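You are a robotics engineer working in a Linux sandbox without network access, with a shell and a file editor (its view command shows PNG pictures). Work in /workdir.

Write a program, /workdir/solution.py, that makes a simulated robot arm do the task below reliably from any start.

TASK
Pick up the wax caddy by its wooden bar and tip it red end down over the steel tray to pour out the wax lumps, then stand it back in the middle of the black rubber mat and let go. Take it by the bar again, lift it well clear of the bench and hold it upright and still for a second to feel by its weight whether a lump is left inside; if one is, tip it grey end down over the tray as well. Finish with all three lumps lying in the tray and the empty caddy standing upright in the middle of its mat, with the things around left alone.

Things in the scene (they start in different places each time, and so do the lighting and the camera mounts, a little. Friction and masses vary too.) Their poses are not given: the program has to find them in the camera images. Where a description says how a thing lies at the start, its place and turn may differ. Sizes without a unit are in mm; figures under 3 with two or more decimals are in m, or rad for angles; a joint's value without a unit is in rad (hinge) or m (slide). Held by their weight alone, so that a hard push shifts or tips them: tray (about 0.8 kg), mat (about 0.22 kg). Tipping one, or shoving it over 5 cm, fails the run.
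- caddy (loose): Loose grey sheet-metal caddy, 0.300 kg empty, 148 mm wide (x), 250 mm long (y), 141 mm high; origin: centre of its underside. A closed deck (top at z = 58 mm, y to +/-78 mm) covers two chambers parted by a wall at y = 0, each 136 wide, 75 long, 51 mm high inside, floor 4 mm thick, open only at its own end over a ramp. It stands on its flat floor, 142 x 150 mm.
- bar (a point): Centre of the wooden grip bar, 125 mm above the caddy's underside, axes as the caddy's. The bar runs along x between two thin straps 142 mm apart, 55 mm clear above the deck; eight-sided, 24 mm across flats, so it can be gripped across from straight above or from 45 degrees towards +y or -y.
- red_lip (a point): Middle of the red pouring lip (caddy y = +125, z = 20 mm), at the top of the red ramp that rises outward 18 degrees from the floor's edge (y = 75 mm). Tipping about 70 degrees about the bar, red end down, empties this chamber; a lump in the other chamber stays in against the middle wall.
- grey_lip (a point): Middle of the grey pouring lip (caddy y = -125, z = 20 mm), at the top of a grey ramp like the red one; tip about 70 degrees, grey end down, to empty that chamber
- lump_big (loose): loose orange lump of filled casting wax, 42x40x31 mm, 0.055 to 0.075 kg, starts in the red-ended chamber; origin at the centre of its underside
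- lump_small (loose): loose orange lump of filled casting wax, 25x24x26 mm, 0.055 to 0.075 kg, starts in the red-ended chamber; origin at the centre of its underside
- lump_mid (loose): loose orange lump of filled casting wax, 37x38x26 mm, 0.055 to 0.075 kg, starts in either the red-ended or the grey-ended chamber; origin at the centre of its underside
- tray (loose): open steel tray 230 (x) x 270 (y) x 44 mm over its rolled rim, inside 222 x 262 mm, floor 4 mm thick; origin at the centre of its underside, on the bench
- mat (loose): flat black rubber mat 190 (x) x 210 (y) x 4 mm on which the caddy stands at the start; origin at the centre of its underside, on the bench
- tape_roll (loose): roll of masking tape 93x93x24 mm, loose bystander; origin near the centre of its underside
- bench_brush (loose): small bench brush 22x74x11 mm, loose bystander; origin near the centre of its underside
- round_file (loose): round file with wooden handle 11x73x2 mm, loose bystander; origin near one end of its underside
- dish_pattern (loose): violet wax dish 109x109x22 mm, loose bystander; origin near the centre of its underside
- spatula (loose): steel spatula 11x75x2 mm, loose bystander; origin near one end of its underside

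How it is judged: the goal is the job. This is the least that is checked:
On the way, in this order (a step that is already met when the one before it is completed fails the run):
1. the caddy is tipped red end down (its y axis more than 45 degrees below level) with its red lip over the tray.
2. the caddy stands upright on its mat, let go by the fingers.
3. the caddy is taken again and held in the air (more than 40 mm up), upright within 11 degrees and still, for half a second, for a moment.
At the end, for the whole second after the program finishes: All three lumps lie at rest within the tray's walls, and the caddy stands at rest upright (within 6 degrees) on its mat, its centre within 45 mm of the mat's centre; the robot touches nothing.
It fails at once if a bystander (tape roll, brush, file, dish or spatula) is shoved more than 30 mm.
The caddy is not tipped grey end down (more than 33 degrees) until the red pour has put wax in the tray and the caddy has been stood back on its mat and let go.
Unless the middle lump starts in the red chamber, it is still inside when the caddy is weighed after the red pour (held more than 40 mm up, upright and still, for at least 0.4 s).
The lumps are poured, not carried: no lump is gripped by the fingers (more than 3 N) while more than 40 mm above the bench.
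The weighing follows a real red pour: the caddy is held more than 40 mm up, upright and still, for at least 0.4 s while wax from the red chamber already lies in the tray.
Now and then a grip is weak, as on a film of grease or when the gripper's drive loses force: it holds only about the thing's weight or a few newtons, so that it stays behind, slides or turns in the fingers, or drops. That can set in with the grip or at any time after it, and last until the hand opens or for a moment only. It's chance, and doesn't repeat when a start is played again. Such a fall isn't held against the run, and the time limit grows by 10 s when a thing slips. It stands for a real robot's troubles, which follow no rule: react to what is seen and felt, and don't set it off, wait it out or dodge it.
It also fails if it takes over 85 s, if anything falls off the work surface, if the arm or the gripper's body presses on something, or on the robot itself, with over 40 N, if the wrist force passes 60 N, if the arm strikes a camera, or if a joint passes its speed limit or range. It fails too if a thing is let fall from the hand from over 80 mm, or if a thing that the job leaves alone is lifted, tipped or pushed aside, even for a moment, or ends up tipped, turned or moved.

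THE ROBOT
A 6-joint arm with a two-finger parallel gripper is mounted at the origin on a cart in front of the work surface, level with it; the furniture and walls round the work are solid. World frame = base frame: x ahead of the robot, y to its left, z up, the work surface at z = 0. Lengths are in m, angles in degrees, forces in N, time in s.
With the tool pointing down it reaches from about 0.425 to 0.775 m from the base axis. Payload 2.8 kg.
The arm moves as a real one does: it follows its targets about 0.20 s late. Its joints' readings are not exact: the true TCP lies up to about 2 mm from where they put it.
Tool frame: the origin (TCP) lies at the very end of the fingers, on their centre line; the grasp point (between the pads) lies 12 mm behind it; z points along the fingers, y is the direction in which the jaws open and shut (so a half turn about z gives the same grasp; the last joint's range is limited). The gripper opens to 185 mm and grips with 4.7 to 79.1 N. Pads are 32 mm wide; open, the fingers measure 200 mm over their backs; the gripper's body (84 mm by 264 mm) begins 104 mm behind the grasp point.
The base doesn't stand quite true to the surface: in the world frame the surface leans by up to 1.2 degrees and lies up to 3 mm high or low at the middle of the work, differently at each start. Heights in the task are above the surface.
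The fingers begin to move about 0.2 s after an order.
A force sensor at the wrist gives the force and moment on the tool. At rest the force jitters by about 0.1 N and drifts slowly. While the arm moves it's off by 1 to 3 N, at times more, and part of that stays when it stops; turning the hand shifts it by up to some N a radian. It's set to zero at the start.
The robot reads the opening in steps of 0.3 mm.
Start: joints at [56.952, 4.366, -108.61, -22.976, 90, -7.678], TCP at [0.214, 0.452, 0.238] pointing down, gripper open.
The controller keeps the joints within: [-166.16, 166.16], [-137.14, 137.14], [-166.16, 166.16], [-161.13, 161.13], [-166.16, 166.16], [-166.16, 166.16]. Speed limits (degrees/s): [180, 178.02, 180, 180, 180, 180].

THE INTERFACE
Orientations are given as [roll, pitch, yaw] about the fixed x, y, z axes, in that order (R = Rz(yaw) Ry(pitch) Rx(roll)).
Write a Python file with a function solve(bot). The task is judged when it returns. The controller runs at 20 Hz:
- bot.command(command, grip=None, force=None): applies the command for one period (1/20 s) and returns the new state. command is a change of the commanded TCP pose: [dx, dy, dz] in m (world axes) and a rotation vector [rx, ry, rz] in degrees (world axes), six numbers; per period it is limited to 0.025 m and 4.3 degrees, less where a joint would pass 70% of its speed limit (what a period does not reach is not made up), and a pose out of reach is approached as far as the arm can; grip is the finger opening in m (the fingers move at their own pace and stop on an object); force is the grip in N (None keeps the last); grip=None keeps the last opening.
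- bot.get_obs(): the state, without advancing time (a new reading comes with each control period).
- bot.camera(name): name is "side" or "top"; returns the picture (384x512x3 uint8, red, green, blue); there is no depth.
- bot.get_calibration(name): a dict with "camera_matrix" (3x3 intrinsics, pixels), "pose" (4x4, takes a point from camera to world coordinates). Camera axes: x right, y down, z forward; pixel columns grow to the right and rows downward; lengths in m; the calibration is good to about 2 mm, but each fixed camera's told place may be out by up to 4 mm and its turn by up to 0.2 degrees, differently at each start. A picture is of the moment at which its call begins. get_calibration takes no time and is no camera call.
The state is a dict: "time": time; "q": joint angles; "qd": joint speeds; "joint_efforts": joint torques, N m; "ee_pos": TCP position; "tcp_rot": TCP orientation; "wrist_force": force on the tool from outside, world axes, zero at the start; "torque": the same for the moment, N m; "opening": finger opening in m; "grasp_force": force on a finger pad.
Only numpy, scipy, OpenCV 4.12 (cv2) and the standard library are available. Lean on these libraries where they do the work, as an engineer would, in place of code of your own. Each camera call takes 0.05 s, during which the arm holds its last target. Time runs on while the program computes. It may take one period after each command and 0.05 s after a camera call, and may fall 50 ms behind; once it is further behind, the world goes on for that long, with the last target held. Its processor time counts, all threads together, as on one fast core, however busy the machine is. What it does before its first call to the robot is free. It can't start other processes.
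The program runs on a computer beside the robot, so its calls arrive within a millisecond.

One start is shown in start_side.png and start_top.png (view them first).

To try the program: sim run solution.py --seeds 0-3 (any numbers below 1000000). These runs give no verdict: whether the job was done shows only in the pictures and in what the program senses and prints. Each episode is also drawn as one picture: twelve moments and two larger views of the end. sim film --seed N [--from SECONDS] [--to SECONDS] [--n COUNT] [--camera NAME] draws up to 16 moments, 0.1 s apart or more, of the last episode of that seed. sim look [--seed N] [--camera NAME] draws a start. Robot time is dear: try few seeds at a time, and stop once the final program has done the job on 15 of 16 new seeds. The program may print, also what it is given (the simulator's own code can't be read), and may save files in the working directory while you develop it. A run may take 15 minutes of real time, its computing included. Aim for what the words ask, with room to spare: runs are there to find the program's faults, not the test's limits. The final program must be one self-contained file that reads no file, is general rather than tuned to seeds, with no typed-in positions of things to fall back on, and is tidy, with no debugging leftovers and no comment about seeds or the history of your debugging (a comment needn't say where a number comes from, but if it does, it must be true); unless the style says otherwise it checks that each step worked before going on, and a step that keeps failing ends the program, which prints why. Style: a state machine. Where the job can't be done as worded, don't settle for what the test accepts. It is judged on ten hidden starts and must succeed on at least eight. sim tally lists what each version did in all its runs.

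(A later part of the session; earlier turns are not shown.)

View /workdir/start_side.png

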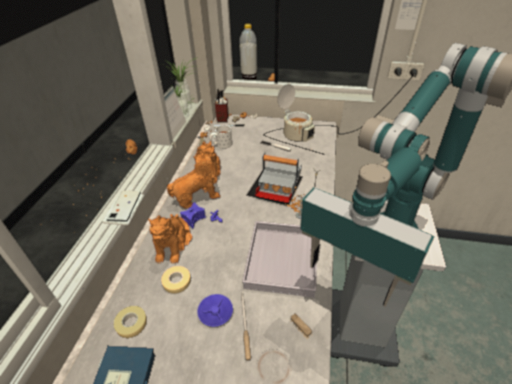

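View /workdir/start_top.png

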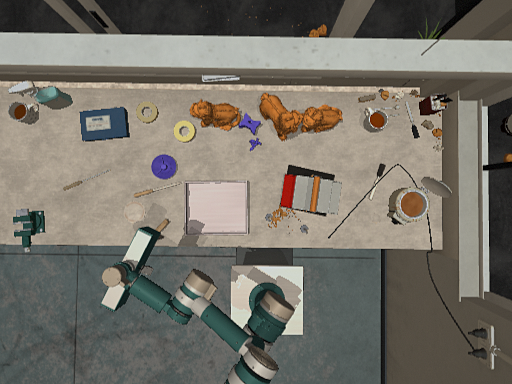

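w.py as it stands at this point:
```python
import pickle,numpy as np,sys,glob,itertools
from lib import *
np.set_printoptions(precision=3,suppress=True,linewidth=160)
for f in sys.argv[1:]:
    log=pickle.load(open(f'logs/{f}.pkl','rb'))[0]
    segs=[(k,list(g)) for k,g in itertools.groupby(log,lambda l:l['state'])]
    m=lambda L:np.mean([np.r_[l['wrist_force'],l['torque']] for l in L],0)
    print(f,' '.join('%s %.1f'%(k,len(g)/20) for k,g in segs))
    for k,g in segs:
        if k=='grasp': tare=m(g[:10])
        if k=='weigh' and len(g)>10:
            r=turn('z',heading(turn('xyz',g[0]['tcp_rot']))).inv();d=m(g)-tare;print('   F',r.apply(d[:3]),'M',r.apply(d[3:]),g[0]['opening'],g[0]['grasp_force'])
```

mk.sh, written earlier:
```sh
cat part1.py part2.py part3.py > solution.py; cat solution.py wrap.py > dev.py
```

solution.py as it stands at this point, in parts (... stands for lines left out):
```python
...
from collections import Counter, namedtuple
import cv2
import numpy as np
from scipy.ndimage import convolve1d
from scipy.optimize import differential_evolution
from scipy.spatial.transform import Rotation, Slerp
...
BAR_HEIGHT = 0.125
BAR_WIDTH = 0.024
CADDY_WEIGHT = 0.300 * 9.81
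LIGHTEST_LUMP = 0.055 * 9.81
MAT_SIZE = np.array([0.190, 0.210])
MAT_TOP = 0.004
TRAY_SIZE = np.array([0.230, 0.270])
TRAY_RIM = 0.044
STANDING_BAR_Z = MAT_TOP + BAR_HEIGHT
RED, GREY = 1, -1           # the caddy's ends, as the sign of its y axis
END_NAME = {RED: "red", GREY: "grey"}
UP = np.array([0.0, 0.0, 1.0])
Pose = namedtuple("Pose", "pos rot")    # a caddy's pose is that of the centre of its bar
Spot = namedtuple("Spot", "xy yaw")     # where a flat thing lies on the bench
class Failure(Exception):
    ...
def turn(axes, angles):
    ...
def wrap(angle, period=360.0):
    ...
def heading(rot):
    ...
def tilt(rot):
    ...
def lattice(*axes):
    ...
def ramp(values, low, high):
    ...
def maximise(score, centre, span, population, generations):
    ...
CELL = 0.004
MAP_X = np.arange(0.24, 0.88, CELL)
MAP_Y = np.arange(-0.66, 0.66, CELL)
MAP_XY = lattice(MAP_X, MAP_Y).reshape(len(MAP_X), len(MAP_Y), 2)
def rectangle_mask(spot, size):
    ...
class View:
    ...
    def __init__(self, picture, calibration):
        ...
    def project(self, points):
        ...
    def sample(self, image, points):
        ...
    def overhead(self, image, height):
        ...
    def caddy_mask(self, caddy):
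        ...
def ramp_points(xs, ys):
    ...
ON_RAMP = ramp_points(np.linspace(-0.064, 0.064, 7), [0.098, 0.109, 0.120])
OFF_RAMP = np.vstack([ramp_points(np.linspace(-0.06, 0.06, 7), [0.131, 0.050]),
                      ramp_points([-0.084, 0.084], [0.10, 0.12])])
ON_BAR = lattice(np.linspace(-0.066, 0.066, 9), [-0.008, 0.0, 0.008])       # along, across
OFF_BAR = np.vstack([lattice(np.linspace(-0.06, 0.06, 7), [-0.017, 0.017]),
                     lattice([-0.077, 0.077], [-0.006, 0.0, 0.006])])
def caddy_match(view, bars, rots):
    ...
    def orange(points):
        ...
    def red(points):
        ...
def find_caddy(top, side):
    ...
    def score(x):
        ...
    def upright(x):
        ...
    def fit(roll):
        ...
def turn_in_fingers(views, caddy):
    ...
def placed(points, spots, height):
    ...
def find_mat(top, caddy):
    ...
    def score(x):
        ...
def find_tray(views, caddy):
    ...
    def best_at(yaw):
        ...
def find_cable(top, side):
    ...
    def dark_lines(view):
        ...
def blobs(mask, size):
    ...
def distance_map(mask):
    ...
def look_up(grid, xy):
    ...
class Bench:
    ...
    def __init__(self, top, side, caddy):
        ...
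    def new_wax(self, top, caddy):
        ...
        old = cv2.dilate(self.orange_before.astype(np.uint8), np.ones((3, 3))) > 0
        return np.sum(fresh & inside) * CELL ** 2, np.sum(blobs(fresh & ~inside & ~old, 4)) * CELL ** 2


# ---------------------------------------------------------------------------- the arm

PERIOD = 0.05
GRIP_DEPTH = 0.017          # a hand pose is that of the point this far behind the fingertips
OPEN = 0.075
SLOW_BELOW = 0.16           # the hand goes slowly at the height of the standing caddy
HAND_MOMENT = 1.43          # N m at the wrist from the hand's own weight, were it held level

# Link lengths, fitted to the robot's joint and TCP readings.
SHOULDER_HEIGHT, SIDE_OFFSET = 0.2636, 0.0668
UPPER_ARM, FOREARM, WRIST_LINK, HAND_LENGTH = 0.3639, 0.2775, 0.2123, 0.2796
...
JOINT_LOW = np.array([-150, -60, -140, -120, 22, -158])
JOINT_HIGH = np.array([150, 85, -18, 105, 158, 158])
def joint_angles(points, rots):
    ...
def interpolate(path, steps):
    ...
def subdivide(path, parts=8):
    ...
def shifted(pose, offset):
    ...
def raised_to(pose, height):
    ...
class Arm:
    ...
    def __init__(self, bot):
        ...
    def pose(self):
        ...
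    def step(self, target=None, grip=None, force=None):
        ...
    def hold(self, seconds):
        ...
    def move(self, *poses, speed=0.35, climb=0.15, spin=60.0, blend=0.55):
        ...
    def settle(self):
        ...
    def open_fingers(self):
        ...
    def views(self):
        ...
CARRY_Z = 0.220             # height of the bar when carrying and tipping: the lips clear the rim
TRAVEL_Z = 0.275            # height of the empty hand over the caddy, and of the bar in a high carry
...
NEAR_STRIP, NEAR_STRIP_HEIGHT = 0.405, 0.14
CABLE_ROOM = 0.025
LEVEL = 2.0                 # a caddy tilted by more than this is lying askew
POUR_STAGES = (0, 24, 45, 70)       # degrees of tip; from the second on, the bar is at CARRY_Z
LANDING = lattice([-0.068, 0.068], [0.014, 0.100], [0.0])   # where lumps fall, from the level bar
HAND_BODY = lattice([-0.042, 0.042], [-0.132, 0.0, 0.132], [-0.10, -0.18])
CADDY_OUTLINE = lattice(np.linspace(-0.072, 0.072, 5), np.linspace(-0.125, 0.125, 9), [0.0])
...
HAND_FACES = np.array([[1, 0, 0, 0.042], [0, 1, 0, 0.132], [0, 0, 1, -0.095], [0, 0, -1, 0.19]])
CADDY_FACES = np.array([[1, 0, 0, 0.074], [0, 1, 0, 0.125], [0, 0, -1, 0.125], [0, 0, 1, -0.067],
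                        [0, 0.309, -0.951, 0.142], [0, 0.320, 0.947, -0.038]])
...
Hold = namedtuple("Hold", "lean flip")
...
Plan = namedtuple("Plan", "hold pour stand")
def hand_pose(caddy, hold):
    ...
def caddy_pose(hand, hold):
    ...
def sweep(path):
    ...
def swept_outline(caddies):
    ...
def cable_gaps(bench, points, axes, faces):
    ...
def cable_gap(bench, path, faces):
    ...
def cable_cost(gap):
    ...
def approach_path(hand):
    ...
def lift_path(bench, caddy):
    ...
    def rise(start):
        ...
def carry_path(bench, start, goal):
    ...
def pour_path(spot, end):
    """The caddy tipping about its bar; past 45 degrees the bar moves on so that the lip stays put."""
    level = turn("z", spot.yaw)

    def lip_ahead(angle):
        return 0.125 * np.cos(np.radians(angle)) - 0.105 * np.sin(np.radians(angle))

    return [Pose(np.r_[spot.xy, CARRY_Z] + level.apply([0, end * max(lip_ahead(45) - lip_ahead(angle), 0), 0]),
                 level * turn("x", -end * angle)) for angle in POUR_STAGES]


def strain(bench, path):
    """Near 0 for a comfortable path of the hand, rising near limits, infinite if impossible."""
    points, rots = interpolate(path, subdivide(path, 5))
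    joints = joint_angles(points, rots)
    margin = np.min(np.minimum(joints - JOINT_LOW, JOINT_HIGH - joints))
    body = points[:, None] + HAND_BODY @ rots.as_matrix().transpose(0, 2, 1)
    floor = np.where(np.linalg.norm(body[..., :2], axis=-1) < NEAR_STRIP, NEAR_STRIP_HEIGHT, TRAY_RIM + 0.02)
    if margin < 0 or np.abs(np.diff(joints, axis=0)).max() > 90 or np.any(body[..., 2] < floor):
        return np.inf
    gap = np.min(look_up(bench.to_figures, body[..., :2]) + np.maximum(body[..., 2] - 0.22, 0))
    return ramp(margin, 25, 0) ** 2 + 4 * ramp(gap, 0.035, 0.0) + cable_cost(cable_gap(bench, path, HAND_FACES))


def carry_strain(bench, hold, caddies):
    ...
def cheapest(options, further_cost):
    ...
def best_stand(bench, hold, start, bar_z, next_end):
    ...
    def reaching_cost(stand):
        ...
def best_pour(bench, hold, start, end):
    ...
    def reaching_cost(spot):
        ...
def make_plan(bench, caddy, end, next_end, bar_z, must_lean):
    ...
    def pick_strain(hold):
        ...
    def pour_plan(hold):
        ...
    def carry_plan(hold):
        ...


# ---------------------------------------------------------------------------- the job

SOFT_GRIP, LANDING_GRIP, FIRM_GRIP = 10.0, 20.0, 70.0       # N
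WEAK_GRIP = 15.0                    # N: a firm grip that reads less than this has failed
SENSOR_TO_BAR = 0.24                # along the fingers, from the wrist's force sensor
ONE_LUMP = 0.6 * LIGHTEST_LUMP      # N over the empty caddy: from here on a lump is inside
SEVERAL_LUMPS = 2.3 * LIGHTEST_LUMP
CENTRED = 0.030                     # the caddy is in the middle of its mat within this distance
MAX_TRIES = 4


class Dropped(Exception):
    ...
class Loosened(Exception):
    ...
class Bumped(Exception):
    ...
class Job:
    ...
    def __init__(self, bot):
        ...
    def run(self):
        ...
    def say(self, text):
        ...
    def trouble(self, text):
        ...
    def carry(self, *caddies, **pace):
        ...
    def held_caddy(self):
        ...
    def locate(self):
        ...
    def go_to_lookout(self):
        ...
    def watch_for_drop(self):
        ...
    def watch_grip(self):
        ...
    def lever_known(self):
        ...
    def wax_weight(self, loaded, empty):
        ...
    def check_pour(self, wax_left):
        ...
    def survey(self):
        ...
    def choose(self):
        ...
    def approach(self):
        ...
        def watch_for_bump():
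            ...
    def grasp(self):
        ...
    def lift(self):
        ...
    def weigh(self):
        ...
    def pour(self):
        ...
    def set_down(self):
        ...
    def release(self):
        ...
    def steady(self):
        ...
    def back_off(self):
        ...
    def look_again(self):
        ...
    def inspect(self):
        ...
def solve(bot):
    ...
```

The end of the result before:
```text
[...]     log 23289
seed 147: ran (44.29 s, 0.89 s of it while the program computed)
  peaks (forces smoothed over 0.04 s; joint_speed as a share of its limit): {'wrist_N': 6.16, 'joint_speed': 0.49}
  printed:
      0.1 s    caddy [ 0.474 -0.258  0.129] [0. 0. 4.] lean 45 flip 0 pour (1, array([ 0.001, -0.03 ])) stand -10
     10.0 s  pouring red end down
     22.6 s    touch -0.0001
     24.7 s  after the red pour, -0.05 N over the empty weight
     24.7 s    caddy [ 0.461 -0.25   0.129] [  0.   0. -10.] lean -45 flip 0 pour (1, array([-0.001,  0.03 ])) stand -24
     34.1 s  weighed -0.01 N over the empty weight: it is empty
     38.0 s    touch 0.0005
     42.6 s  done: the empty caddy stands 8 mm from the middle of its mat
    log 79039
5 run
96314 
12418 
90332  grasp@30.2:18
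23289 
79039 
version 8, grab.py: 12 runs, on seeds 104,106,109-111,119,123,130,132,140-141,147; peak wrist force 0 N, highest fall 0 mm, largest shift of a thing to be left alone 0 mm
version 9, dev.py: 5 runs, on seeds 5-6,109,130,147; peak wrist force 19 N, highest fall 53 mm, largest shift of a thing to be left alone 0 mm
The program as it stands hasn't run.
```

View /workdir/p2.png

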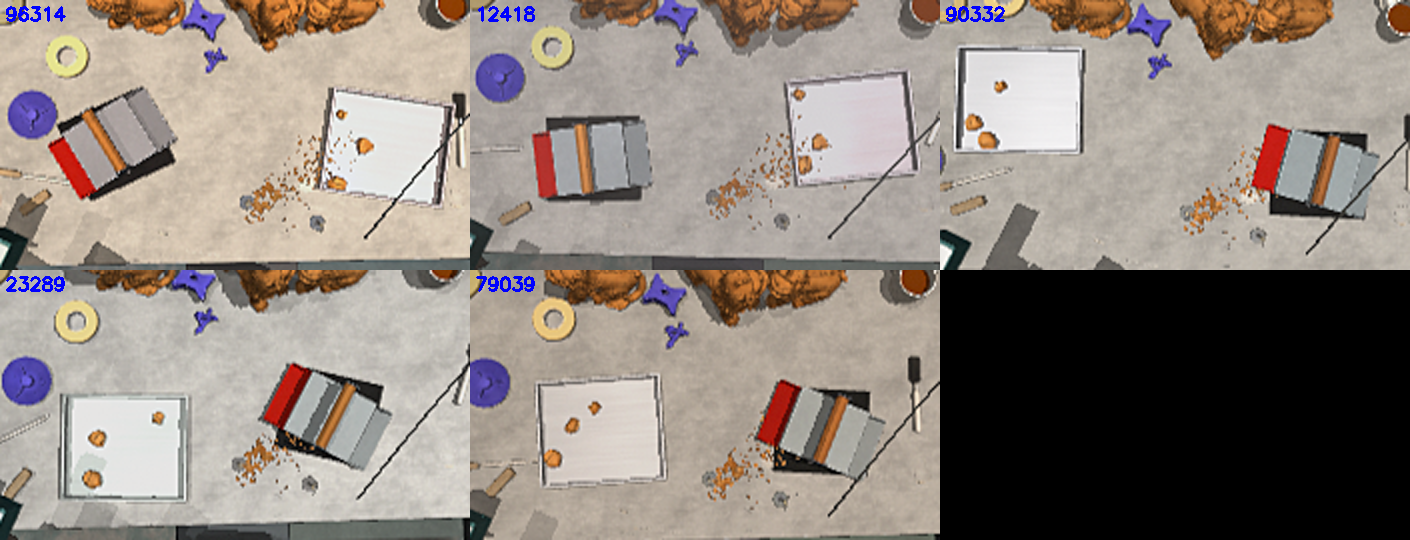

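```bash
cd /workdir; sed -i 's/^ONE_LUMP = 0.6 \*/ONE_LUMP = 0.5 */' part3.py; sh mk.sh; wc -l solution.py; awk 'length>110{print FILENAME": "FNR": "length}' solution.py; sed -n '/- the job/,$p' solution.py; python3 w.py 90332
```

```text
1048 solution.py
solution.py: 583: 111
solution.py: 597: 112
# ---------------------------------------------------------------------------- the job

SOFT_GRIP, LANDING_GRIP, FIRM_GRIP = 10.0, 20.0, 70.0       # N
WEAK_GRIP = 15.0                    # N: a firm grip that reads less than this has failed
SENSOR_TO_BAR = 0.24                # along the fingers, from the wrist's force sensor
ONE_LUMP = 0.5 * LIGHTEST_LUMP      # N over the empty caddy: from here on a lump is inside
SEVERAL_LUMPS = 2.3 * LIGHTEST_LUMP
CENTRED = 0.030                     # the caddy is in the middle of its mat within this distance
MAX_TRIES = 4


class Dropped(Exception):
    """The bar has left the fingers."""


class Loosened(Exception):
    """The bar is still between the fingers, but they are not holding it fast."""


class Bumped(Exception):
    """The open hand has met something on its way."""


class Job:
    """The state machine. Each state is a method that returns the next one, or None when done.

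    survey -> choose -> approach -> grasp -> lift -> weigh -> [pour] -> set_down -> release
    -> choose ... -> inspect. A loosened grip leads to steady, a dropped caddy to back_off.
    """

    def __init__(self, bot):
        self.arm = Arm(bot)
        self.lookout = raised_to(self.arm.pose(), TRAVEL_Z)     # out of both cameras' way
        self.bench = None
        self.caddy = None           # where the caddy last stood
        self.bar_z = None           # height of its bar when it stands on the mat
        self.plan = None
        self.tare = None            # wrist reading just before the fingers closed
        self.carried = None         # wrist reading just before the caddy touched down
        self.grip_width = None
        self.disturbed = False      # the caddy may not be where the hand has it
        self.to_pour = RED          # the end that is to go down next, if any
        self.poured = None          # the end that went down, until its result has been checked
        self.red_done = False       # wax has been poured and the caddy stood back on its mat
        self.weighed = False        # the caddy has been taken again and weighed since then
        self.troubles = Counter()

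    def run(self):
        state = self.survey
        while state:
            try:
                state = state()
            except Dropped:
                self.trouble("the caddy slipped out of the fingers")
                state = self.back_off
            except Loosened:
                self.trouble("the grip on the bar loosened")
                state = self.steady

    # Helpers

    def say(self, text):
        print(f"{self.arm.obs['time']:5.1f} s  {text}")

    def trouble(self, text):
        self.say(text)
        self.troubles[text] += 1
        if self.troubles[text] >= MAX_TRIES:
            raise Failure(f"{text} ({MAX_TRIES} times)")

    def carry(self, *caddies, **pace):
        self.arm.move(*(hand_pose(caddy, self.plan.hold) for caddy in caddies), **pace)

    def held_caddy(self):
        return caddy_pose(self.arm.target, self.plan.hold)

    def locate(self):
        for _ in range(MAX_TRIES):
            top, side = self.arm.views()
            self.caddy, quality = find_caddy(top, side)
            if quality > 0.45:
                self.disturbed = False
                return top, side
            self.arm.hold(0.3)
        raise Failure("the caddy cannot be seen")

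    def go_to_lookout(self):
        height = max(TRAVEL_Z, self.arm.target.pos[2])
        self.arm.move(raised_to(self.arm.target, height), self.lookout, speed=0.5)
        self.arm.hold(0.2)

    def watch_for_drop(self):
        if self.arm.obs["opening"] < BAR_WIDTH - 0.005:
            raise Dropped

    def watch_grip(self):
        """The eight-sided bar cannot turn in the fingers without prising them apart."""
        self.watch_for_drop()
        obs = self.arm.obs
        if obs["grasp_force"] < WEAK_GRIP or obs["opening"] > self.grip_width + 0.0008:
            raise Loosened

    def lever_known(self):
        return self.plan.hold.lean != 0 and not self.disturbed

    def wax_weight(self, loaded, empty):
        """Weight over that of the empty caddy, from two wrist readings with the hand turned alike.

        The moment is far steadier than the force, so it is used whenever the lever is known.
        """
        change = loaded - empty
        if not self.lever_known():
            return -change[2] - CADDY_WEIGHT
        lever = np.cross(self.arm.pose().rot.apply(SENSOR_TO_BAR * UP), -UP)
        return change[3:] @ lever / (lever @ lever) - CADDY_WEIGHT

    def check_pour(self, wax_left):
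        """The caddy is back on its mat after a pour: decide whether it has to be tipped again."""
        self.say(f"after the {END_NAME[self.poured]} pour, {wax_left:+.2f} N over the empty weight")
        if not self.red_done:
            self.red_done = wax_left < SEVERAL_LUMPS
            if not self.red_done:
                self.trouble("the red pour left most of the wax inside")
                self.to_pour = RED
        elif wax_left > (ONE_LUMP if self.lever_known() else 0.85 * LIGHTEST_LUMP):
            self.trouble("a lump is still inside")
            self.to_pour = -self.poured
        self.poured = None

    # States

    def survey(self):
        self.arm.step(grip=OPEN)
        top, side = self.locate()
        self.bench = Bench(top, side, self.caddy)
        self.bar_z = self.caddy.pos[2]
        return self.choose

    def choose(self):
        """Plan the next hold. For the weighing it is the one that a grey pour would need."""
        end = GREY if self.red_done and not self.weighed else self.to_pour
        self.plan = make_plan(self.bench, self.caddy, end, None if self.red_done else GREY,
                              self.bar_z, must_lean=self.red_done)
        return self.approach

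    def approach(self):
        arm = self.arm
        above, ready, hand = approach_path(hand_pose(self.caddy, self.plan.hold))
        arm.move(raised_to(arm.target, above.pos[2]), above, ready, speed=0.45, climb=0.3, spin=80)
        arm.hold(0.15)
        rest = arm.obs["wrist_force"]

        def watch_for_bump():
            if np.linalg.norm(arm.obs["wrist_force"] - rest) > 8:
                raise Bumped

        arm.watch = watch_for_bump
        try:
            arm.move(hand, speed=0.08, blend=0.3)
            arm.settle()
        except Bumped:
            arm.watch = None
            arm.step(arm.pose())
            self.trouble("the hand bumped on its way to the bar")
            return self.back_off
        arm.watch = None
        return self.grasp

    def grasp(self):
        """Close softly, giving way to whichever finger touches first, then squeeze."""
        arm = self.arm
        self.tare = arm.hold(0.5)
        jaw_axis = arm.target.rot.apply([0, 1, 0])
        balanced = 0
        for tick in range(60):
            push = (arm.obs["wrist_force"] - self.tare[:3]) @ jaw_axis
            give = 0.0006 * np.sign(push) * ramp(abs(push), 0.5, 10)
            arm.step(shifted(arm.target, give * jaw_axis),
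                     grip=max(0.044 - 0.0015 * tick, 0), force=SOFT_GRIP)
            closed = arm.obs["opening"] < BAR_WIDTH + 0.003 and arm.obs["grasp_force"] > 0.5
            balanced = balanced + 1 if closed and abs(push) < 5 else 0
            if balanced >= 4 or arm.obs["opening"] < BAR_WIDTH / 2:
                break
        arm.step(grip=0.0, force=FIRM_GRIP)
        arm.hold(0.4)
        self.grip_width = arm.obs["opening"]
        if abs(self.grip_width - BAR_WIDTH) > 0.0015:
            self.trouble("the fingers did not close on the bar's flats")
            arm.open_fingers()
            return self.back_off
        if arm.obs["grasp_force"] < WEAK_GRIP:
            self.trouble("the grip is too weak to lift with")
            arm.open_fingers()
            return self.grasp
        self.caddy = self.held_caddy()
        self.disturbed |= tilt(self.caddy.rot) > LEVEL
        arm.watch = self.watch_grip
        return self.lift

    def lift(self):
        hover, *rising = lift_path(self.bench, self.caddy)
        self.carry(hover, blend=0.3)
        self.carry(*rising, speed=0.15)
        self.arm.settle()
        return self.weigh

    def weigh(self):
        """Feel that the caddy came along and, after the red pour, whether a lump is left in it."""
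        tared = tilt(self.caddy.rot) < LEVEL        # the hand has not turned since the tare
        deciding = tared and self.red_done and not self.weighed and self.lever_known()
        wax = self.wax_weight(self.arm.hold(1.2 if deciding else 0.2), self.tare)
        if tared and wax < -CADDY_WEIGHT / 2:
            raise Dropped
        if deciding:
            self.weighed = True
            self.to_pour = GREY if wax > ONE_LUMP else None
            self.say(f"weighed {wax:+.2f} N over the empty weight: "
                     + ("a lump is left" if self.to_pour else "it is empty"))
        return self.pour if self.to_pour and self.plan.pour else self.set_down

    def pour(self):
        arm, end = self.arm, self.to_pour
        level, *tipping = pour_path(self.plan.pour, end)
        self.say(f"pouring {END_NAME[end]} end down")
        self.carry(*carry_path(self.bench, self.held_caddy(), level))
        try:
            self.carry(*tipping, spin=40)
            arm.settle()
            arm.hold(0.7)
        finally:
            # Even if the grip fails now, a tip this steep counts: the weight will show how it went.
            if tilt(caddy_pose(arm.pose(), self.plan.hold).rot) > 58:
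                self.to_pour, self.poured = None, end
        over_mat = lift_path(self.bench, self.plan.stand)[-1]
        self.carry(*tipping[-2::-1], carry_path(self.bench, level, over_mat)[0])
        return self.set_down

    def set_down(self):
        """Carry the caddy to its place and lower it until the wrist feels it stand."""
        arm, stand, held = self.arm, self.plan.stand, self.held_caddy()
        way_in = lift_path(self.bench, stand)[::-1]
        if (np.linalg.norm(held.pos[:2] - way_in[0].pos[:2]) < 0.005
                and abs(wrap(heading(held.rot) - heading(stand.rot))) < 3):
            self.carry(*way_in[2:])
        else:
            self.carry(*carry_path(self.bench, held, way_in[0]), *way_in[2:])
        arm.settle()
        self.carried = arm.hold(0.4)
        arm.watch = self.watch_for_drop
        while arm.obs["wrist_force"][2] - self.carried[2] < 2.0:
            to_go = arm.target.pos[2] - stand.pos[2]
            if to_go < -0.02:
                self.trouble("the caddy did not touch down where expected")
                break
            speed = 0.016 if to_go > 0.006 else 0.008
            arm.step(shifted(arm.target, -speed * PERIOD * UP), force=LANDING_GRIP)
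        arm.step(Pose(np.r_[arm.target.pos[:2], arm.pose().pos[2]], arm.target.rot))
        self.disturbed |= abs(arm.target.pos[2] - stand.pos[2]) > 0.008
        return self.release

    def release(self):
        arm = self.arm
        arm.watch = None
        arm.open_fingers()
        wax_left = self.wax_weight(self.carried, arm.hold(0.4))
        above, ready, _ = approach_path(arm.target)
        arm.move(ready, above, climb=0.3, blend=0.4)
        self.caddy = self.plan.stand
        if self.poured and np.linalg.norm(self.caddy.pos[:2] - self.bench.mat.xy) < CENTRED:
            self.check_pour(wax_left)
        if self.weighed and not self.to_pour and not self.poured:
            return self.inspect
        return self.look_again if self.disturbed else self.choose

    def steady(self):
        """The grip loosened: see how the caddy sits now, level it, and carry on or take it anew."""
        arm, before = self.arm, self.plan.hold
        arm.watch = self.watch_for_drop
        self.disturbed = True
        held = self.held_caddy()
        if np.linalg.norm(held.pos[:2] - self.caddy.pos[:2]) < 0.005 and tilt(self.caddy.rot) < LEVEL:
            self.plan = self.plan._replace(stand=self.caddy)        # only just lifted: put it back
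            return self.set_down

        # Within half an eighth of a turn of level, neither end is low enough to pour.
        level = Pose(held.pos, turn("z", heading(held.rot)))
        level = raised_to(level, carry_path(self.bench, level, level)[0].pos[2])
        tip = (level.rot.inv() * held.rot).as_rotvec(degrees=True)[0]
        self.carry(Pose(level.pos, level.rot * turn("x", np.clip(tip, -22, 22))), spin=70, blend=0.3)
        for _ in range(2):
            arm.hold(0.25)
            eighths = turn_in_fingers(arm.views(), self.held_caddy())
            lean = np.clip(self.plan.hold.lean - 45 * eighths, -45, 45)
            self.plan = self.plan._replace(hold=Hold(lean, before.flip))
            self.carry(level, spin=70, blend=0.3)

        firm = arm.obs["grasp_force"] > WEAK_GRIP and abs(arm.obs["opening"] - self.grip_width) < 0.0008
        if firm:
            arm.watch = self.watch_grip
        if firm and self.plan.hold == before and self.to_pour and self.plan.pour:
            return self.pour
        _, stand = best_stand(self.bench, self.plan.hold, level, self.bar_z,
                              self.to_pour or (None if self.weighed else GREY))
        if stand is None:
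            raise Failure("the caddy has turned in the fingers and cannot be brought to its mat")
        self.plan = self.plan._replace(stand=stand)
        return self.set_down

    def back_off(self):
        """Draw the empty hand away from the caddy."""
        arm = self.arm
        arm.watch = None
        above, ready, _ = approach_path(arm.target)
        arm.move(ready, above, climb=0.3, blend=0.4)
        arm.step(grip=OPEN)
        return self.look_again

    def look_again(self):
        self.go_to_lookout()
        self.locate()
        return self.inspect if self.weighed and not self.to_pour and not self.poured else self.choose

    def inspect(self):
        self.go_to_lookout()
        top, _ = self.locate()
        offset = np.linalg.norm(self.caddy.pos[:2] - self.bench.mat.xy)
        if offset > CENTRED or tilt(self.caddy.rot) > 5:
            self.trouble("the caddy is not standing in the middle of its mat")
            return self.choose
        in_tray, spilt = self.bench.new_wax(top, self.caddy)
        if spilt > 0 or in_tray == 0:
            raise Failure("the caddy is empty, but not all of the wax is seen in the tray")
        self.say(f"done: the empty caddy stands {1000 * offset:.0f} mm from the middle of its mat")
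        return None


def solve(bot):
    try:
        Job(bot).run()
    except Failure as failure:
        print(f"stopped: {failure}")
90332 survey 0.1 approach 4.2 grasp 1.9 lift 2.6 weigh 0.2 pour 7.8 set_down 5.5 release 2.0 approach 3.1 grasp 2.3 lift 2.8 weigh 1.2 set_down 3.7 release 2.1 inspect 2.3
   F [ 0.225 -0.044 -3.064] M [ 0.465 -0.006  0.002] 0.023088 69.98221224057488
```

```bash
cd /workdir; python3 - <<'E'
def sub(s,a,b):
    assert s.count(a)==1,(a,s.count(a)); return s.replace(a,b)
s=open('part3.py').read()
s=sub(s,"        if tared and wax < -CADDY_WEIGHT / 2:\n            raise Dropped","        if tared and wax < -CADDY_WEIGHT / 2:\n            raise Loosened")
s=sub(s,'''must_lean=self.red_done)
''','''must_lean=self.red_done)
        if end and not self.plan.pour:
            self.trouble("no pour can be reached from here, so the caddy goes to its mat first")
''')
s=sub(s,'''        if np.linalg.norm(held.pos[:2] - self.caddy.pos[:2]) < 0.005 and tilt(self.caddy.rot) < LEVEL:
''','''        if (np.linalg.norm(held.pos[:2] - self.caddy.pos[:2]) < 0.005
                and max(tilt(self.caddy.rot), tilt(held.rot)) < LEVEL):
''')
s=sub(s,"SENSOR_TO_BAR = 0.24 ","SENSOR_TO_BAR = 0.241")
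s=sub(s,"        way_in = lift_path(self.bench, stand)[::-1]\n","        over_mat, _, *way_in = lift_path(self.bench, stand)[::-1]\n")
s=s.replace("way_in[0]","over_mat").replace("*way_in[2:]","*way_in")
open('part3.py','w').write(s)
s=open('part2.py').read()
s=sub(s,"GRIP_DEPTH = 0.017","GRIP_DEPTH = 0.015")
s=sub(s,'''    return [Pose(np.r_[spot.xy, CARRY_Z] + level.apply([0, end * max(lip_ahead(45) - lip_ahead(angle), 0), 0]),
                 level * turn("x", -end * angle)) for angle in POUR_STAGES]
''','''    forward = level.apply([0, end, 0])
    return [Pose(np.r_[spot.xy, CARRY_Z] + forward * max(lip_ahead(45) - lip_ahead(angle), 0),
                 level * turn("x", -end * angle)) for angle in POUR_STAGES]
''')
s=sub(s,'''    floor = np.where(np.linalg.norm(body[..., :2], axis=-1) < NEAR_STRIP, NEAR_STRIP_HEIGHT, TRAY_RIM + 0.02)
''','''    near = np.linalg.norm(body[..., :2], axis=-1) < NEAR_STRIP
    floor = np.where(near, NEAR_STRIP_HEIGHT, TRAY_RIM + 0.02)
''')
open('part2.py','w').write(s)
E
sh mk.sh; wc -l part?.py;  sed -n '1,/- planning/p' solution.py
```

```text
  347 part1.py
  360 part2.py
  346 part3.py
 1053 total
"""Pour the wax lumps out of the caddy into the tray and stand the caddy back on its mat.

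A state machine (class Job) drives an arm (class Arm) from what the two cameras show.
Lengths are in m, angles in degrees, unless a name or comment says otherwise.
"""
from collections import Counter, namedtuple

import cv2
import numpy as np
from scipy.ndimage import convolve1d
from scipy.optimize import differential_evolution
from scipy.spatial.transform import Rotation, Slerp

cv2.setNumThreads(1)

# The things, from the task's description.
BAR_HEIGHT = 0.125
BAR_WIDTH = 0.024
CADDY_WEIGHT = 0.300 * 9.81
LIGHTEST_LUMP = 0.055 * 9.81
MAT_SIZE = np.array([0.190, 0.210])
MAT_TOP = 0.004
TRAY_SIZE = np.array([0.230, 0.270])
TRAY_RIM = 0.044
STANDING_BAR_Z = MAT_TOP + BAR_HEIGHT
RED, GREY = 1, -1           # the caddy's ends, as the sign of its y axis
END_NAME = {RED: "red", GREY: "grey"}
UP = np.array([0.0, 0.0, 1.0])

Pose = namedtuple("Pose", "pos rot")    # a caddy's pose is that of the centre of its bar
Spot = namedtuple("Spot", "xy yaw")     # where a flat thing lies on the bench


class Failure(Exception):
    """The job cannot go on; the message says why."""


def turn(axes, angles):
    return Rotation.from_euler(axes, angles, degrees=True)


def wrap(angle, period=360.0):
    return (angle + period / 2) % period - period / 2


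def heading(rot):
    x_axis = rot.as_matrix()[:, 0]
    return np.degrees(np.arctan2(x_axis[1], x_axis[0]))


def tilt(rot):
    return np.degrees(np.arccos(np.clip(rot.as_matrix()[2, 2], -1, 1)))


def lattice(*axes):
    return np.stack(np.meshgrid(*axes, indexing="ij"), -1).reshape(-1, len(axes))


def ramp(values, low, high):
    return np.clip((values - low) / (high - low), 0, 1)


def maximise(score, centre, span, population, generations):
    """Best parameters within centre +/- span; score takes one candidate per row."""
    centre, span = np.asarray(centre, float), np.asarray(span, float)
    start = centre + span * np.random.default_rng(0).uniform(-1, 1, (population, len(centre)))
    start[0] = centre
    best = differential_evolution(
        lambda x: -score(x.T), np.c_[centre - span, centre + span], init=start, seed=0,
        maxiter=generations, mutation=(0.3, 0.8), recombination=0.9, tol=0, polish=False,
        vectorized=True, updating="deferred")
    return best.x, -best.fun


# ---------------------------------------------------------------------------- seeing

# The part of the bench that the arm can work on, as a grid for overhead maps.
CELL = 0.004
MAP_X = np.arange(0.24, 0.88, CELL)
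MAP_Y = np.arange(-0.66, 0.66, CELL)
MAP_XY = lattice(MAP_X, MAP_Y).reshape(len(MAP_X), len(MAP_Y), 2)


def rectangle_mask(spot, size):
    local = (MAP_XY - spot.xy) @ turn("z", spot.yaw).as_matrix()[:2, :2]
    return np.all(np.abs(local) < np.asarray(size) / 2, axis=-1)


class View:
    """One camera picture with its calibration and its colour maps (values 0 to 1)."""

    def __init__(self, picture, calibration):
        self.intrinsics = np.asarray(calibration["camera_matrix"])
        self.axes = np.asarray(calibration["pose"])[:3, :3]
        self.eye = np.asarray(calibration["pose"])[:3, 3]
        hue, saturation, self.value = cv2.split(
            cv2.cvtColor(picture.astype(np.float32) / 255, cv2.COLOR_RGB2HSV))
        hue = wrap(hue)
        self.colourful = ramp(saturation, 0.25, 0.55) * ramp(self.value, 0.15, 0.25)
        self.red = self.colourful * ramp(np.abs(hue), 16, 11)
        self.orange = self.colourful * ramp(hue, 14, 19) * ramp(hue, 44, 38)

    def project(self, points):
        pixels = (points - self.eye) @ (self.axes @ self.intrinsics.T)
        return (pixels[..., :2] / pixels[..., 2:]).astype(np.float32)

    def sample(self, image, points):
        """The image's values at a two-dimensional array of world points."""
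        return cv2.remap(image, self.project(points), None, cv2.INTER_LINEAR,
                         borderMode=cv2.BORDER_REPLICATE)

    def overhead(self, image, height):
        """The image redrawn on the bench grid, true for whatever lies at this height."""
        return self.sample(image, np.dstack([MAP_XY, np.full(MAP_XY.shape[:2], height)]))

    def caddy_mask(self, caddy):
        """The pixels that the caddy covers."""
        mask = np.zeros_like(self.value)
        for box in (lattice([-0.076, 0.076], [-0.128, 0.128], [-0.110, -0.085]),
                    lattice([-0.076, 0.076], [-0.081, 0.081], [-0.125, -0.064]),
                    lattice([-0.079, 0.079], [-0.020, 0.020], [-0.125, 0.018])):
            outline = cv2.convexHull(self.project(caddy.pos + caddy.rot.apply(box)))
            cv2.fillConvexPoly(mask, np.round(outline).astype(np.int32), 1.0)
        return mask


def ramp_points(xs, ys):
    """Points in the plane of the red ramp, relative to the bar."""
    xy = lattice(xs, ys)
    return np.c_[xy, 0.004 + (xy[:, 1] - 0.075) * np.tan(np.radians(18)) - BAR_HEIGHT]


ON_RAMP = ramp_points(np.linspace(-0.064, 0.064, 7), [0.098, 0.109, 0.120])
OFF_RAMP = np.vstack([ramp_points(np.linspace(-0.06, 0.06, 7), [0.131, 0.050]),
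                      ramp_points([-0.084, 0.084], [0.10, 0.12])])
ON_BAR = lattice(np.linspace(-0.066, 0.066, 9), [-0.008, 0.0, 0.008])       # along, across
OFF_BAR = np.vstack([lattice(np.linspace(-0.06, 0.06, 7), [-0.017, 0.017]),
                     lattice([-0.077, 0.077], [-0.006, 0.0, 0.006])])


def caddy_match(view, bars, rots):
    """How well the bar and the red ramp of each candidate pose match the picture (up to 1)."""
    along = rots[:, :, 0]
    across = np.cross(along, bars - view.eye)
    across /= np.linalg.norm(across, axis=1, keepdims=True)
    bar_axes = np.stack([along, across], axis=1)

    def orange(points):
        return view.sample(view.orange, bars[:, None] + points @ bar_axes).mean(axis=1)

    def red(points):
        return view.sample(view.red, bars[:, None] + points @ rots.transpose(0, 2, 1)).mean(axis=1)

    return 0.6 * (orange(ON_BAR) - orange(OFF_BAR)) + 0.4 * (red(ON_RAMP) - red(OFF_RAMP))


def find_caddy(top, side):
    """The caddy's pose, standing or lying askew, and the quality of the match."""

    def score(x):
        """Columns: bar x, y, z; turns about x, y, z; half the cameras' disagreement in x, y."""
        rots = turn("xyz", x[:, 3:6]).as_matrix()
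        shift = np.c_[x[:, 6:], np.zeros(len(x))]
        match = caddy_match(top, x[:, :3] + shift, rots) + caddy_match(side, x[:, :3] - shift, rots)
        return match / 2 - 0.01 * np.sum((shift / 0.005) ** 2, axis=1)

    def upright(x):
        return np.c_[x[:, :3], np.zeros((len(x), 2)), x[:, 3:]]

    red = top.overhead(top.red, 0.02) > 0.5
    count, _, stats, centres = cv2.connectedComponentsWithStats(red.astype(np.uint8))
    if count < 2:
        return None, 0.0
    column, row = centres[1 + np.argmax(stats[1:, cv2.CC_STAT_AREA])]
    ramp_xy = np.array([MAP_X[0] + row * CELL, MAP_Y[0] + column * CELL])

    def fit(roll):
        """Swing the caddy about its red ramp for a first guess, then refine that."""
        tries = lattice(np.arange(-45, 31, 15), [roll], np.arange(-180, 180, 6), [0.015, 0.04, 0.065])
        rots = turn("xyz", tries[:, :3])
        bars = np.c_[np.tile(ramp_xy, (len(tries), 1)), tries[:, 3]] - rots.apply(ON_RAMP.mean(axis=0))
        best = np.argmax(sum(caddy_match(view, bars, rots.as_matrix()) for view in (top, side)))
        return maximise(score, np.r_[bars[best], tries[best, :3], 0, 0],
                        [0.03, 0.03, 0.035, 18, 20, 14, 0.009, 0.009], 70, 60)

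    x, quality = max(map(fit, (0, -22, 22)), key=lambda result: result[1])
    if tilt(turn("xyz", x[3:6])) < 12 and abs(x[2] - STANDING_BAR_Z) < 0.02:
        flat, flat_quality = maximise(
            lambda u: score(upright(u)) - 0.01 * ((u[:, 2] - STANDING_BAR_Z) / 0.004) ** 2,
            [x[0], x[1], STANDING_BAR_Z, x[5], 0, 0], [0.012, 0.012, 0.01, 5, 0.012, 0.012], 50, 40)
        if flat_quality > quality - 0.08:
            x, quality = upright(flat[None])[0], flat_quality
    return Pose(x[:3], turn("xyz", x[3:6])), quality


def turn_in_fingers(views, caddy):
    """By how many eighths of a turn about its bar the held caddy is seen to be off this pose."""
    angles = np.arange(-60, 61, 5)
    rots = (caddy.rot * turn("x", angles[:, None])).as_matrix()
    points = caddy.pos + ON_RAMP @ rots.transpose(0, 2, 1)
    seen = sum(view.sample(view.red, points).mean(axis=1) for view in views)
    return round(angles[np.argmax(seen)] / 45) if seen.max() > 0.2 else 0


def placed(points, spots, height):
    """World positions of a flat pattern of points, for each row (x, y, yaw) of spots."""
    xy = spots[:, None, :2] + points @ turn("z", spots[:, 2:]).as_matrix()[:, :2, :2].transpose(0, 2, 1)
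    return np.dstack([xy, np.full(xy.shape[:2], height)])


def find_mat(top, caddy):
    """Fit the mat to the black that shows round the caddy; returns its spot and the black area."""
    brightness = top.overhead(top.value, MAT_TOP)
    near = np.linalg.norm(MAP_XY - caddy.pos[:2], axis=-1) < 0.25
    bench = np.median(brightness[near])
    evidence = 2 * ramp(top.value, 0.52 * bench, 0.36 * bench) - 1
    evidence = evidence * (1 - top.caddy_mask(caddy)) * (1 - top.colourful)
    evidence = cv2.GaussianBlur(evidence.astype(np.float32), (0, 0), 0.7)
    points = lattice(np.linspace(-0.49, 0.49, 36), np.linspace(-0.49, 0.49, 40)) * MAT_SIZE

    def score(x):
        return top.sample(evidence, placed(points, x, MAT_TOP)).mean(axis=1)

    x, share = max((maximise(score, [*caddy.pos[:2], heading(caddy.rot) + quarter],
                             [0.05, 0.05, 45], 30, 25) for quarter in (0, 90)), key=lambda r: r[1])
    return Spot(x[:2], wrap(x[2], 180)), share


def find_tray(views, caddy):
    """Find the rectangle whose four sides all lie on edges at the rim's height, in both views."""
    free = ~rectangle_mask(Spot(caddy.pos[:2], heading(caddy.rot)), [0.17, 0.25])
    slopes = []
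    for view in views:
        plain = free * (cv2.dilate(view.overhead(view.colourful, TRAY_RIM), np.ones((3, 3))) < 0.5)
        shade = np.log(view.overhead(view.value, TRAY_RIM) + 0.05)
        slopes.append([(cv2.Scharr(shade, -1, *order) * plain / 16).astype(np.float32)
                       for order in ((0, 1), (1, 0))])

    def best_at(yaw):
        axes = turn("z", yaw).as_matrix()[:2, :2].T
        weakest, total = np.inf, 0
        for (normal, along), depth, length in zip((axes, axes[::-1]), TRAY_SIZE, TRAY_SIZE[::-1]):
            edges = sum(ramp(np.abs(dx * normal[0] + dy * normal[1])
                             - np.abs(dx * along[0] + dy * along[1]), 0.02, 0.25)
                        for dx, dy in slopes).astype(np.float32) / len(slopes)
            for sign in (-1, 1):
                line = sign * normal * (depth / 2 - 0.002) + np.outer(
                    np.linspace(-0.45, 0.45, 60) * length, along)
                kernel = np.zeros((101, 101), np.float32)
                np.add.at(kernel, tuple(np.round(50 + line / CELL).astype(int).T), 1 / len(line))
                support = cv2.filter2D(edges, -1, kernel, borderType=cv2.BORDER_CONSTANT)
                weakest, total = np.minimum(weakest, support), total + support
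        fit = cv2.GaussianBlur(weakest / 2 + total / 8, (0, 0), 1.0)
        cell = np.unravel_index(np.argmax(fit), fit.shape)
        return Spot(MAP_XY[cell], yaw), fit[cell]

    rough, _ = max(map(best_at, np.arange(-90, 90, 6)), key=lambda r: r[1])
    spot, quality = max(map(best_at, rough.yaw + np.arange(-4, 5, 2)), key=lambda r: r[1])

    # The cameras can disagree by 2 cm: also fit the bright rim from above alone, and average.
    top = views[0]
    ridges = cv2.morphologyEx(np.log(top.value + 0.05), cv2.MORPH_TOPHAT, np.ones((3, 3)))
    ridges = cv2.GaussianBlur(ramp(ridges, 0.03, 0.2).astype(np.float32), (0, 0), 1.0)
    along = np.linspace(-0.45, 0.45, 25)
    rim = np.vstack([lattice(along, [-0.5, 0.5]), lattice([-0.5, 0.5], along)]) * (TRAY_SIZE - 0.004)
    x, _ = maximise(lambda u: top.sample(ridges, placed(rim, u, TRAY_RIM)).mean(axis=1),
                    [*spot.xy, spot.yaw], [0.03, 0.03, 4], 50, 20)
    return Spot((spot.xy + x[:2]) / 2, (spot.yaw + x[2]) / 2), quality


def find_cable(top, side):
    """Points along the stiff black cable, which rises off the bench and may overhang the work.

    Thin dark lines longer than the tray are picked in the top picture; the side picture then gives
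    the heights of their ends. There are no points if no such line is raised.
    """
    def dark_lines(view):
        closed = cv2.morphologyEx(view.value, cv2.MORPH_CLOSE, np.ones((5, 5)))
        return (1 - view.value / (closed + 0.01)) * (1 - view.colourful)

    mask = (top.overhead(dark_lines(top), TRAY_RIM) > 0.35).astype(np.uint8)
    lines = cv2.HoughLines(mask, 1.5, np.radians(1), 45)
    in_side = cv2.GaussianBlur(ramp(dark_lines(side), 0.08, 0.25).astype(np.float32), (0, 0), 1.0)
    heights = lattice(*2 * [np.arange(-0.01, 0.2, 0.004)])
    along = np.linspace(0, 1, 50)[:, None]
    cells = np.argwhere(mask)
    cable, most_seen = np.empty((0, 3)), 0.12
    for distance, angle in [] if lines is None else lines[:40, 0]:
        xy = MAP_XY[tuple(cells[np.abs(cells @ [np.sin(angle), np.cos(angle)] - distance) < 2.5].T)]
        xy = xy[np.argsort(xy @ [np.cos(angle), -np.sin(angle)])]
        breaks = 1 + np.flatnonzero(np.linalg.norm(np.diff(xy, axis=0), axis=1) > 0.05)
        run = max(np.split(xy, breaks), key=len)
        length = np.linalg.norm(run[-1] - run[0])
        if length < 0.3:
            continue
        direction, centre = cv2.fitLine(run.astype(np.float32), cv2.DIST_L2, 0, 0.01, 0.01).reshape(2, 2)
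        tips = centre + np.outer((run[[0, -1]] - centre) @ direction, direction)
        rays = np.c_[tips, [TRAY_RIM, TRAY_RIM]] - top.eye
        ends = top.eye + rays * ((heights - top.eye[2]) / rays[:, 2])[..., None]
        points = ends[:, :1] * (1 - along) + ends[:, 1:] * along
        seen = length * side.sample(in_side, points).mean(axis=1)
        best = np.argmax(seen)
        if seen[best] > most_seen and heights[best].max() > TRAY_RIM + 0.02:
            cable, most_seen = points[best], seen[best]
    return cable


def blobs(mask, size):
    """The mask without its specks and thin lines."""
    return cv2.morphologyEx(mask.astype(np.uint8), cv2.MORPH_OPEN, np.ones((size, size))) > 0


def distance_map(mask):
    return CELL * cv2.distanceTransform((~mask).astype(np.uint8), cv2.DIST_L2, 5)


def look_up(grid, xy):
    cells = np.round((xy - MAP_XY[0, 0]) / CELL).astype(int)
    return grid[tuple(np.moveaxis(np.clip(cells, 0, np.array(grid.shape) - 1), -1, 0))]


class Bench:
    """The mat, the tray and the things to keep clear of, from the first pair of pictures."""

    def __init__(self, top, side, caddy):
        self.mat, black_share = find_mat(top, caddy)
        if black_share < 0.01:
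            raise Failure("the mat cannot be seen under the caddy")
        self.tray, quality = find_tray((top, side), caddy)
        if quality < 0.12:
            raise Failure("the tray cannot be seen")
        around = 1 - top.caddy_mask(caddy)
        self.cable = find_cable(top, side)
        clutter = blobs(top.overhead(top.colourful * around, 0.02) > 0.25, 5)
        clutter &= ~rectangle_mask(self.mat, MAT_SIZE)
        self.orange_before = top.overhead(top.orange * around, 0.02) > 0.3
        self.to_clutter = distance_map(clutter | rectangle_mask(self.tray, TRAY_SIZE))
        # The large orange things are figures, tall enough for the hand to meet them.
        self.to_figures = distance_map(blobs(top.overhead(top.orange * around, 0.10) > 0.3, 9))

    def new_wax(self, top, caddy):
        """Areas of orange that was not there at the start: (in the tray, outside it)."""
        orange = top.overhead(top.orange * (1 - top.caddy_mask(caddy)), 0.02) > 0.5
        fresh = blobs(orange, 4)
        inside = rectangle_mask(self.tray, TRAY_SIZE + 0.02)
        old = cv2.dilate(self.orange_before.astype(np.uint8), np.ones((3, 3))) > 0
        return np.sum(fresh & inside) * CELL ** 2, np.sum(blobs(fresh & ~inside & ~old, 4)) * CELL ** 2


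# ---------------------------------------------------------------------------- the arm

PERIOD = 0.05
GRIP_DEPTH = 0.015          # a hand pose is that of the point this far behind the fingertips
OPEN = 0.075
SLOW_BELOW = 0.16           # the hand goes slowly at the height of the standing caddy
HAND_MOMENT = 1.43          # N m at the wrist from the hand's own weight, were it held level

# Link lengths, fitted to the robot's joint and TCP readings.
SHOULDER_HEIGHT, SIDE_OFFSET = 0.2636, 0.0668
UPPER_ARM, FOREARM, WRIST_LINK, HAND_LENGTH = 0.3639, 0.2775, 0.2123, 0.2796
# The joint ranges that plans keep to: inside the limits, and away from the singular poses.
JOINT_LOW = np.array([-150, -60, -140, -120, 22, -158])
JOINT_HIGH = np.array([150, 85, -18, 105, 158, 158])


def joint_angles(points, rots):
    """Inverse kinematics of hand poses, on the branch in which the arm starts."""
    axes = rots.as_matrix()
    wrist = points - (HAND_LENGTH - GRIP_DEPTH) * axes[:, :, 2]
    radius = np.maximum(np.hypot(wrist[:, 0], wrist[:, 1]), SIDE_OFFSET)
    q1 = np.arctan2(wrist[:, 1], wrist[:, 0]) - np.arcsin(SIDE_OFFSET / radius)
    outward = np.c_[np.cos(q1), np.sin(q1), np.zeros_like(q1)]
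    sideways = np.cross(UP, outward)
    link = np.cross(axes[:, :, 2], sideways)
    link /= np.linalg.norm(link, axis=1, keepdims=True) + 1e-12
    joint4 = wrist - WRIST_LINK * link - SHOULDER_HEIGHT * UP
    ahead, above = np.sum(joint4 * outward, axis=1), joint4[:, 2]
    bend = np.arccos(np.clip((ahead ** 2 + above ** 2 - UPPER_ARM ** 2 - FOREARM ** 2)
                             / (2 * UPPER_ARM * FOREARM), -1, 1))
    q2 = np.arctan2(ahead, above) - np.arctan2(FOREARM * np.sin(bend),
                                               UPPER_ARM + FOREARM * np.cos(bend))
    q4 = np.arctan2(np.sum(link * outward, axis=1), link[:, 2]) - q2 - bend
    q5 = np.arccos(np.clip(-np.sum(sideways * axes[:, :, 2], axis=1), -1, 1))
    q6 = np.arctan2(-np.sum(link * axes[:, :, 1], axis=1), np.sum(link * axes[:, :, 0], axis=1))
    return wrap(np.degrees(np.c_[q1, q2, -bend, q4, q5, q6]))


def interpolate(path, steps):
    """Points and rotations along a list of poses; a step of 1.5 is midway from pose 1 to pose 2."""
    knots = np.arange(len(path))
    points = np.column_stack([np.interp(steps, knots, axis) for axis in np.array([p.pos for p in path]).T])
    return points, Slerp(knots, Rotation.concatenate([p.rot for p in path]))(steps)


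def subdivide(path, parts=8):
    return np.linspace(0, len(path) - 1, parts * (len(path) - 1) + 1)


def shifted(pose, offset):
    return Pose(pose.pos + offset, pose.rot)


def raised_to(pose, height):
    return Pose(np.r_[pose.pos[:2], max(height, pose.pos[2])], pose.rot)


class Arm:
    """Smooth Cartesian moves and averaged readings on top of the 20 Hz interface."""

    def __init__(self, bot):
        self.bot = bot
        self.obs = bot.get_obs()
        self.target = self.pose()
        self.watch = None       # called after every period; may raise to cut a move short

    def pose(self):
        rot = turn("xyz", self.obs["tcp_rot"])
        return Pose(self.obs["ee_pos"] - rot.apply(GRIP_DEPTH * UP), rot)

    def step(self, target=None, grip=None, force=None):
        target = target or self.target
        tip, old_tip = (p.pos + p.rot.apply(GRIP_DEPTH * UP) for p in (target, self.target))
        swing = (target.rot * self.target.rot.inv()).as_rotvec(degrees=True)
        self.obs = self.bot.command(np.r_[tip - old_tip, swing], grip=grip, force=force)
        self.target = target
        if self.watch:
            self.watch()

    def hold(self, seconds):
        """Stay still; returns the mean wrist force and moment, less the hand's own moment."""
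        readings = []
        for _ in range(round(seconds / PERIOD)):
            self.step()
            own = HAND_MOMENT * np.cross(self.pose().rot.apply(UP), -UP)
            readings.append(np.r_[self.obs["wrist_force"], self.obs["torque"] - own])
        return np.mean(readings, axis=0)

    def move(self, *poses, speed=0.35, climb=0.15, spin=60.0, blend=0.55):
        """Pass through the poses with rounded corners and no joint faster than 90 degrees/s."""
        path = [self.target, *poses]
        steps = subdivide(path)
        points, rots = interpolate(path, steps)
        speeds = np.where(points[1:, 2] + points[:-1, 2] < 2 * SLOW_BELOW, min(speed, 0.12), speed)
        durations = np.max([np.linalg.norm(np.diff(points, axis=0), axis=1) / speeds,
                            np.abs(np.diff(points[:, 2])) / climb,
                            np.degrees((rots[1:] * rots[:-1].inv()).magnitude()) / spin,
                            np.abs(wrap(np.diff(joint_angles(points, rots), axis=0))).max(axis=1) / 90,
                            np.full(len(steps) - 1, 1e-6)], axis=0)
        times = np.r_[0, np.cumsum(durations)]
        ticks = np.arange(-blend / 2, times[-1] + blend / 2 + PERIOD, PERIOD)
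        points, rots = interpolate(path, np.interp(ticks, times, steps))
        quats = rots.as_quat()
        quats[1:] *= np.cumprod(np.sign(np.sum(quats[1:] * quats[:-1], axis=1)))[:, None]
        window = np.hanning(2 * int(blend / 2 / PERIOD) + 3)[1:-1]
        for row in convolve1d(np.c_[points, quats], window / window.sum(), axis=0, mode="nearest"):
            self.step(Pose(row[:3], Rotation.from_quat(row[3:])))

    def settle(self):
        """Let the arm catch up with its target, and make up what the controller left out."""
        for _ in range(3):
            self.hold(0.3)
            goal, actual = self.target, self.pose()
            if (np.linalg.norm(goal.pos - actual.pos) < 0.008
                    and np.degrees((goal.rot * actual.rot.inv()).magnitude()) < 2.5):
                return
            self.hold(0.3)
            self.target = self.pose()
            self.move(goal, speed=0.1)
        raise Failure("the arm does not reach its target")

    def open_fingers(self):
        self.step(grip=OPEN)
        for _ in range(40):
            self.step()
            if self.obs["opening"] > OPEN - 0.01:
                return
        raise Failure("the fingers do not open")

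    def views(self):
        return [View(self.bot.camera(name), self.bot.get_calibration(name)) for name in ("top", "side")]


# ---------------------------------------------------------------------------- planning
```

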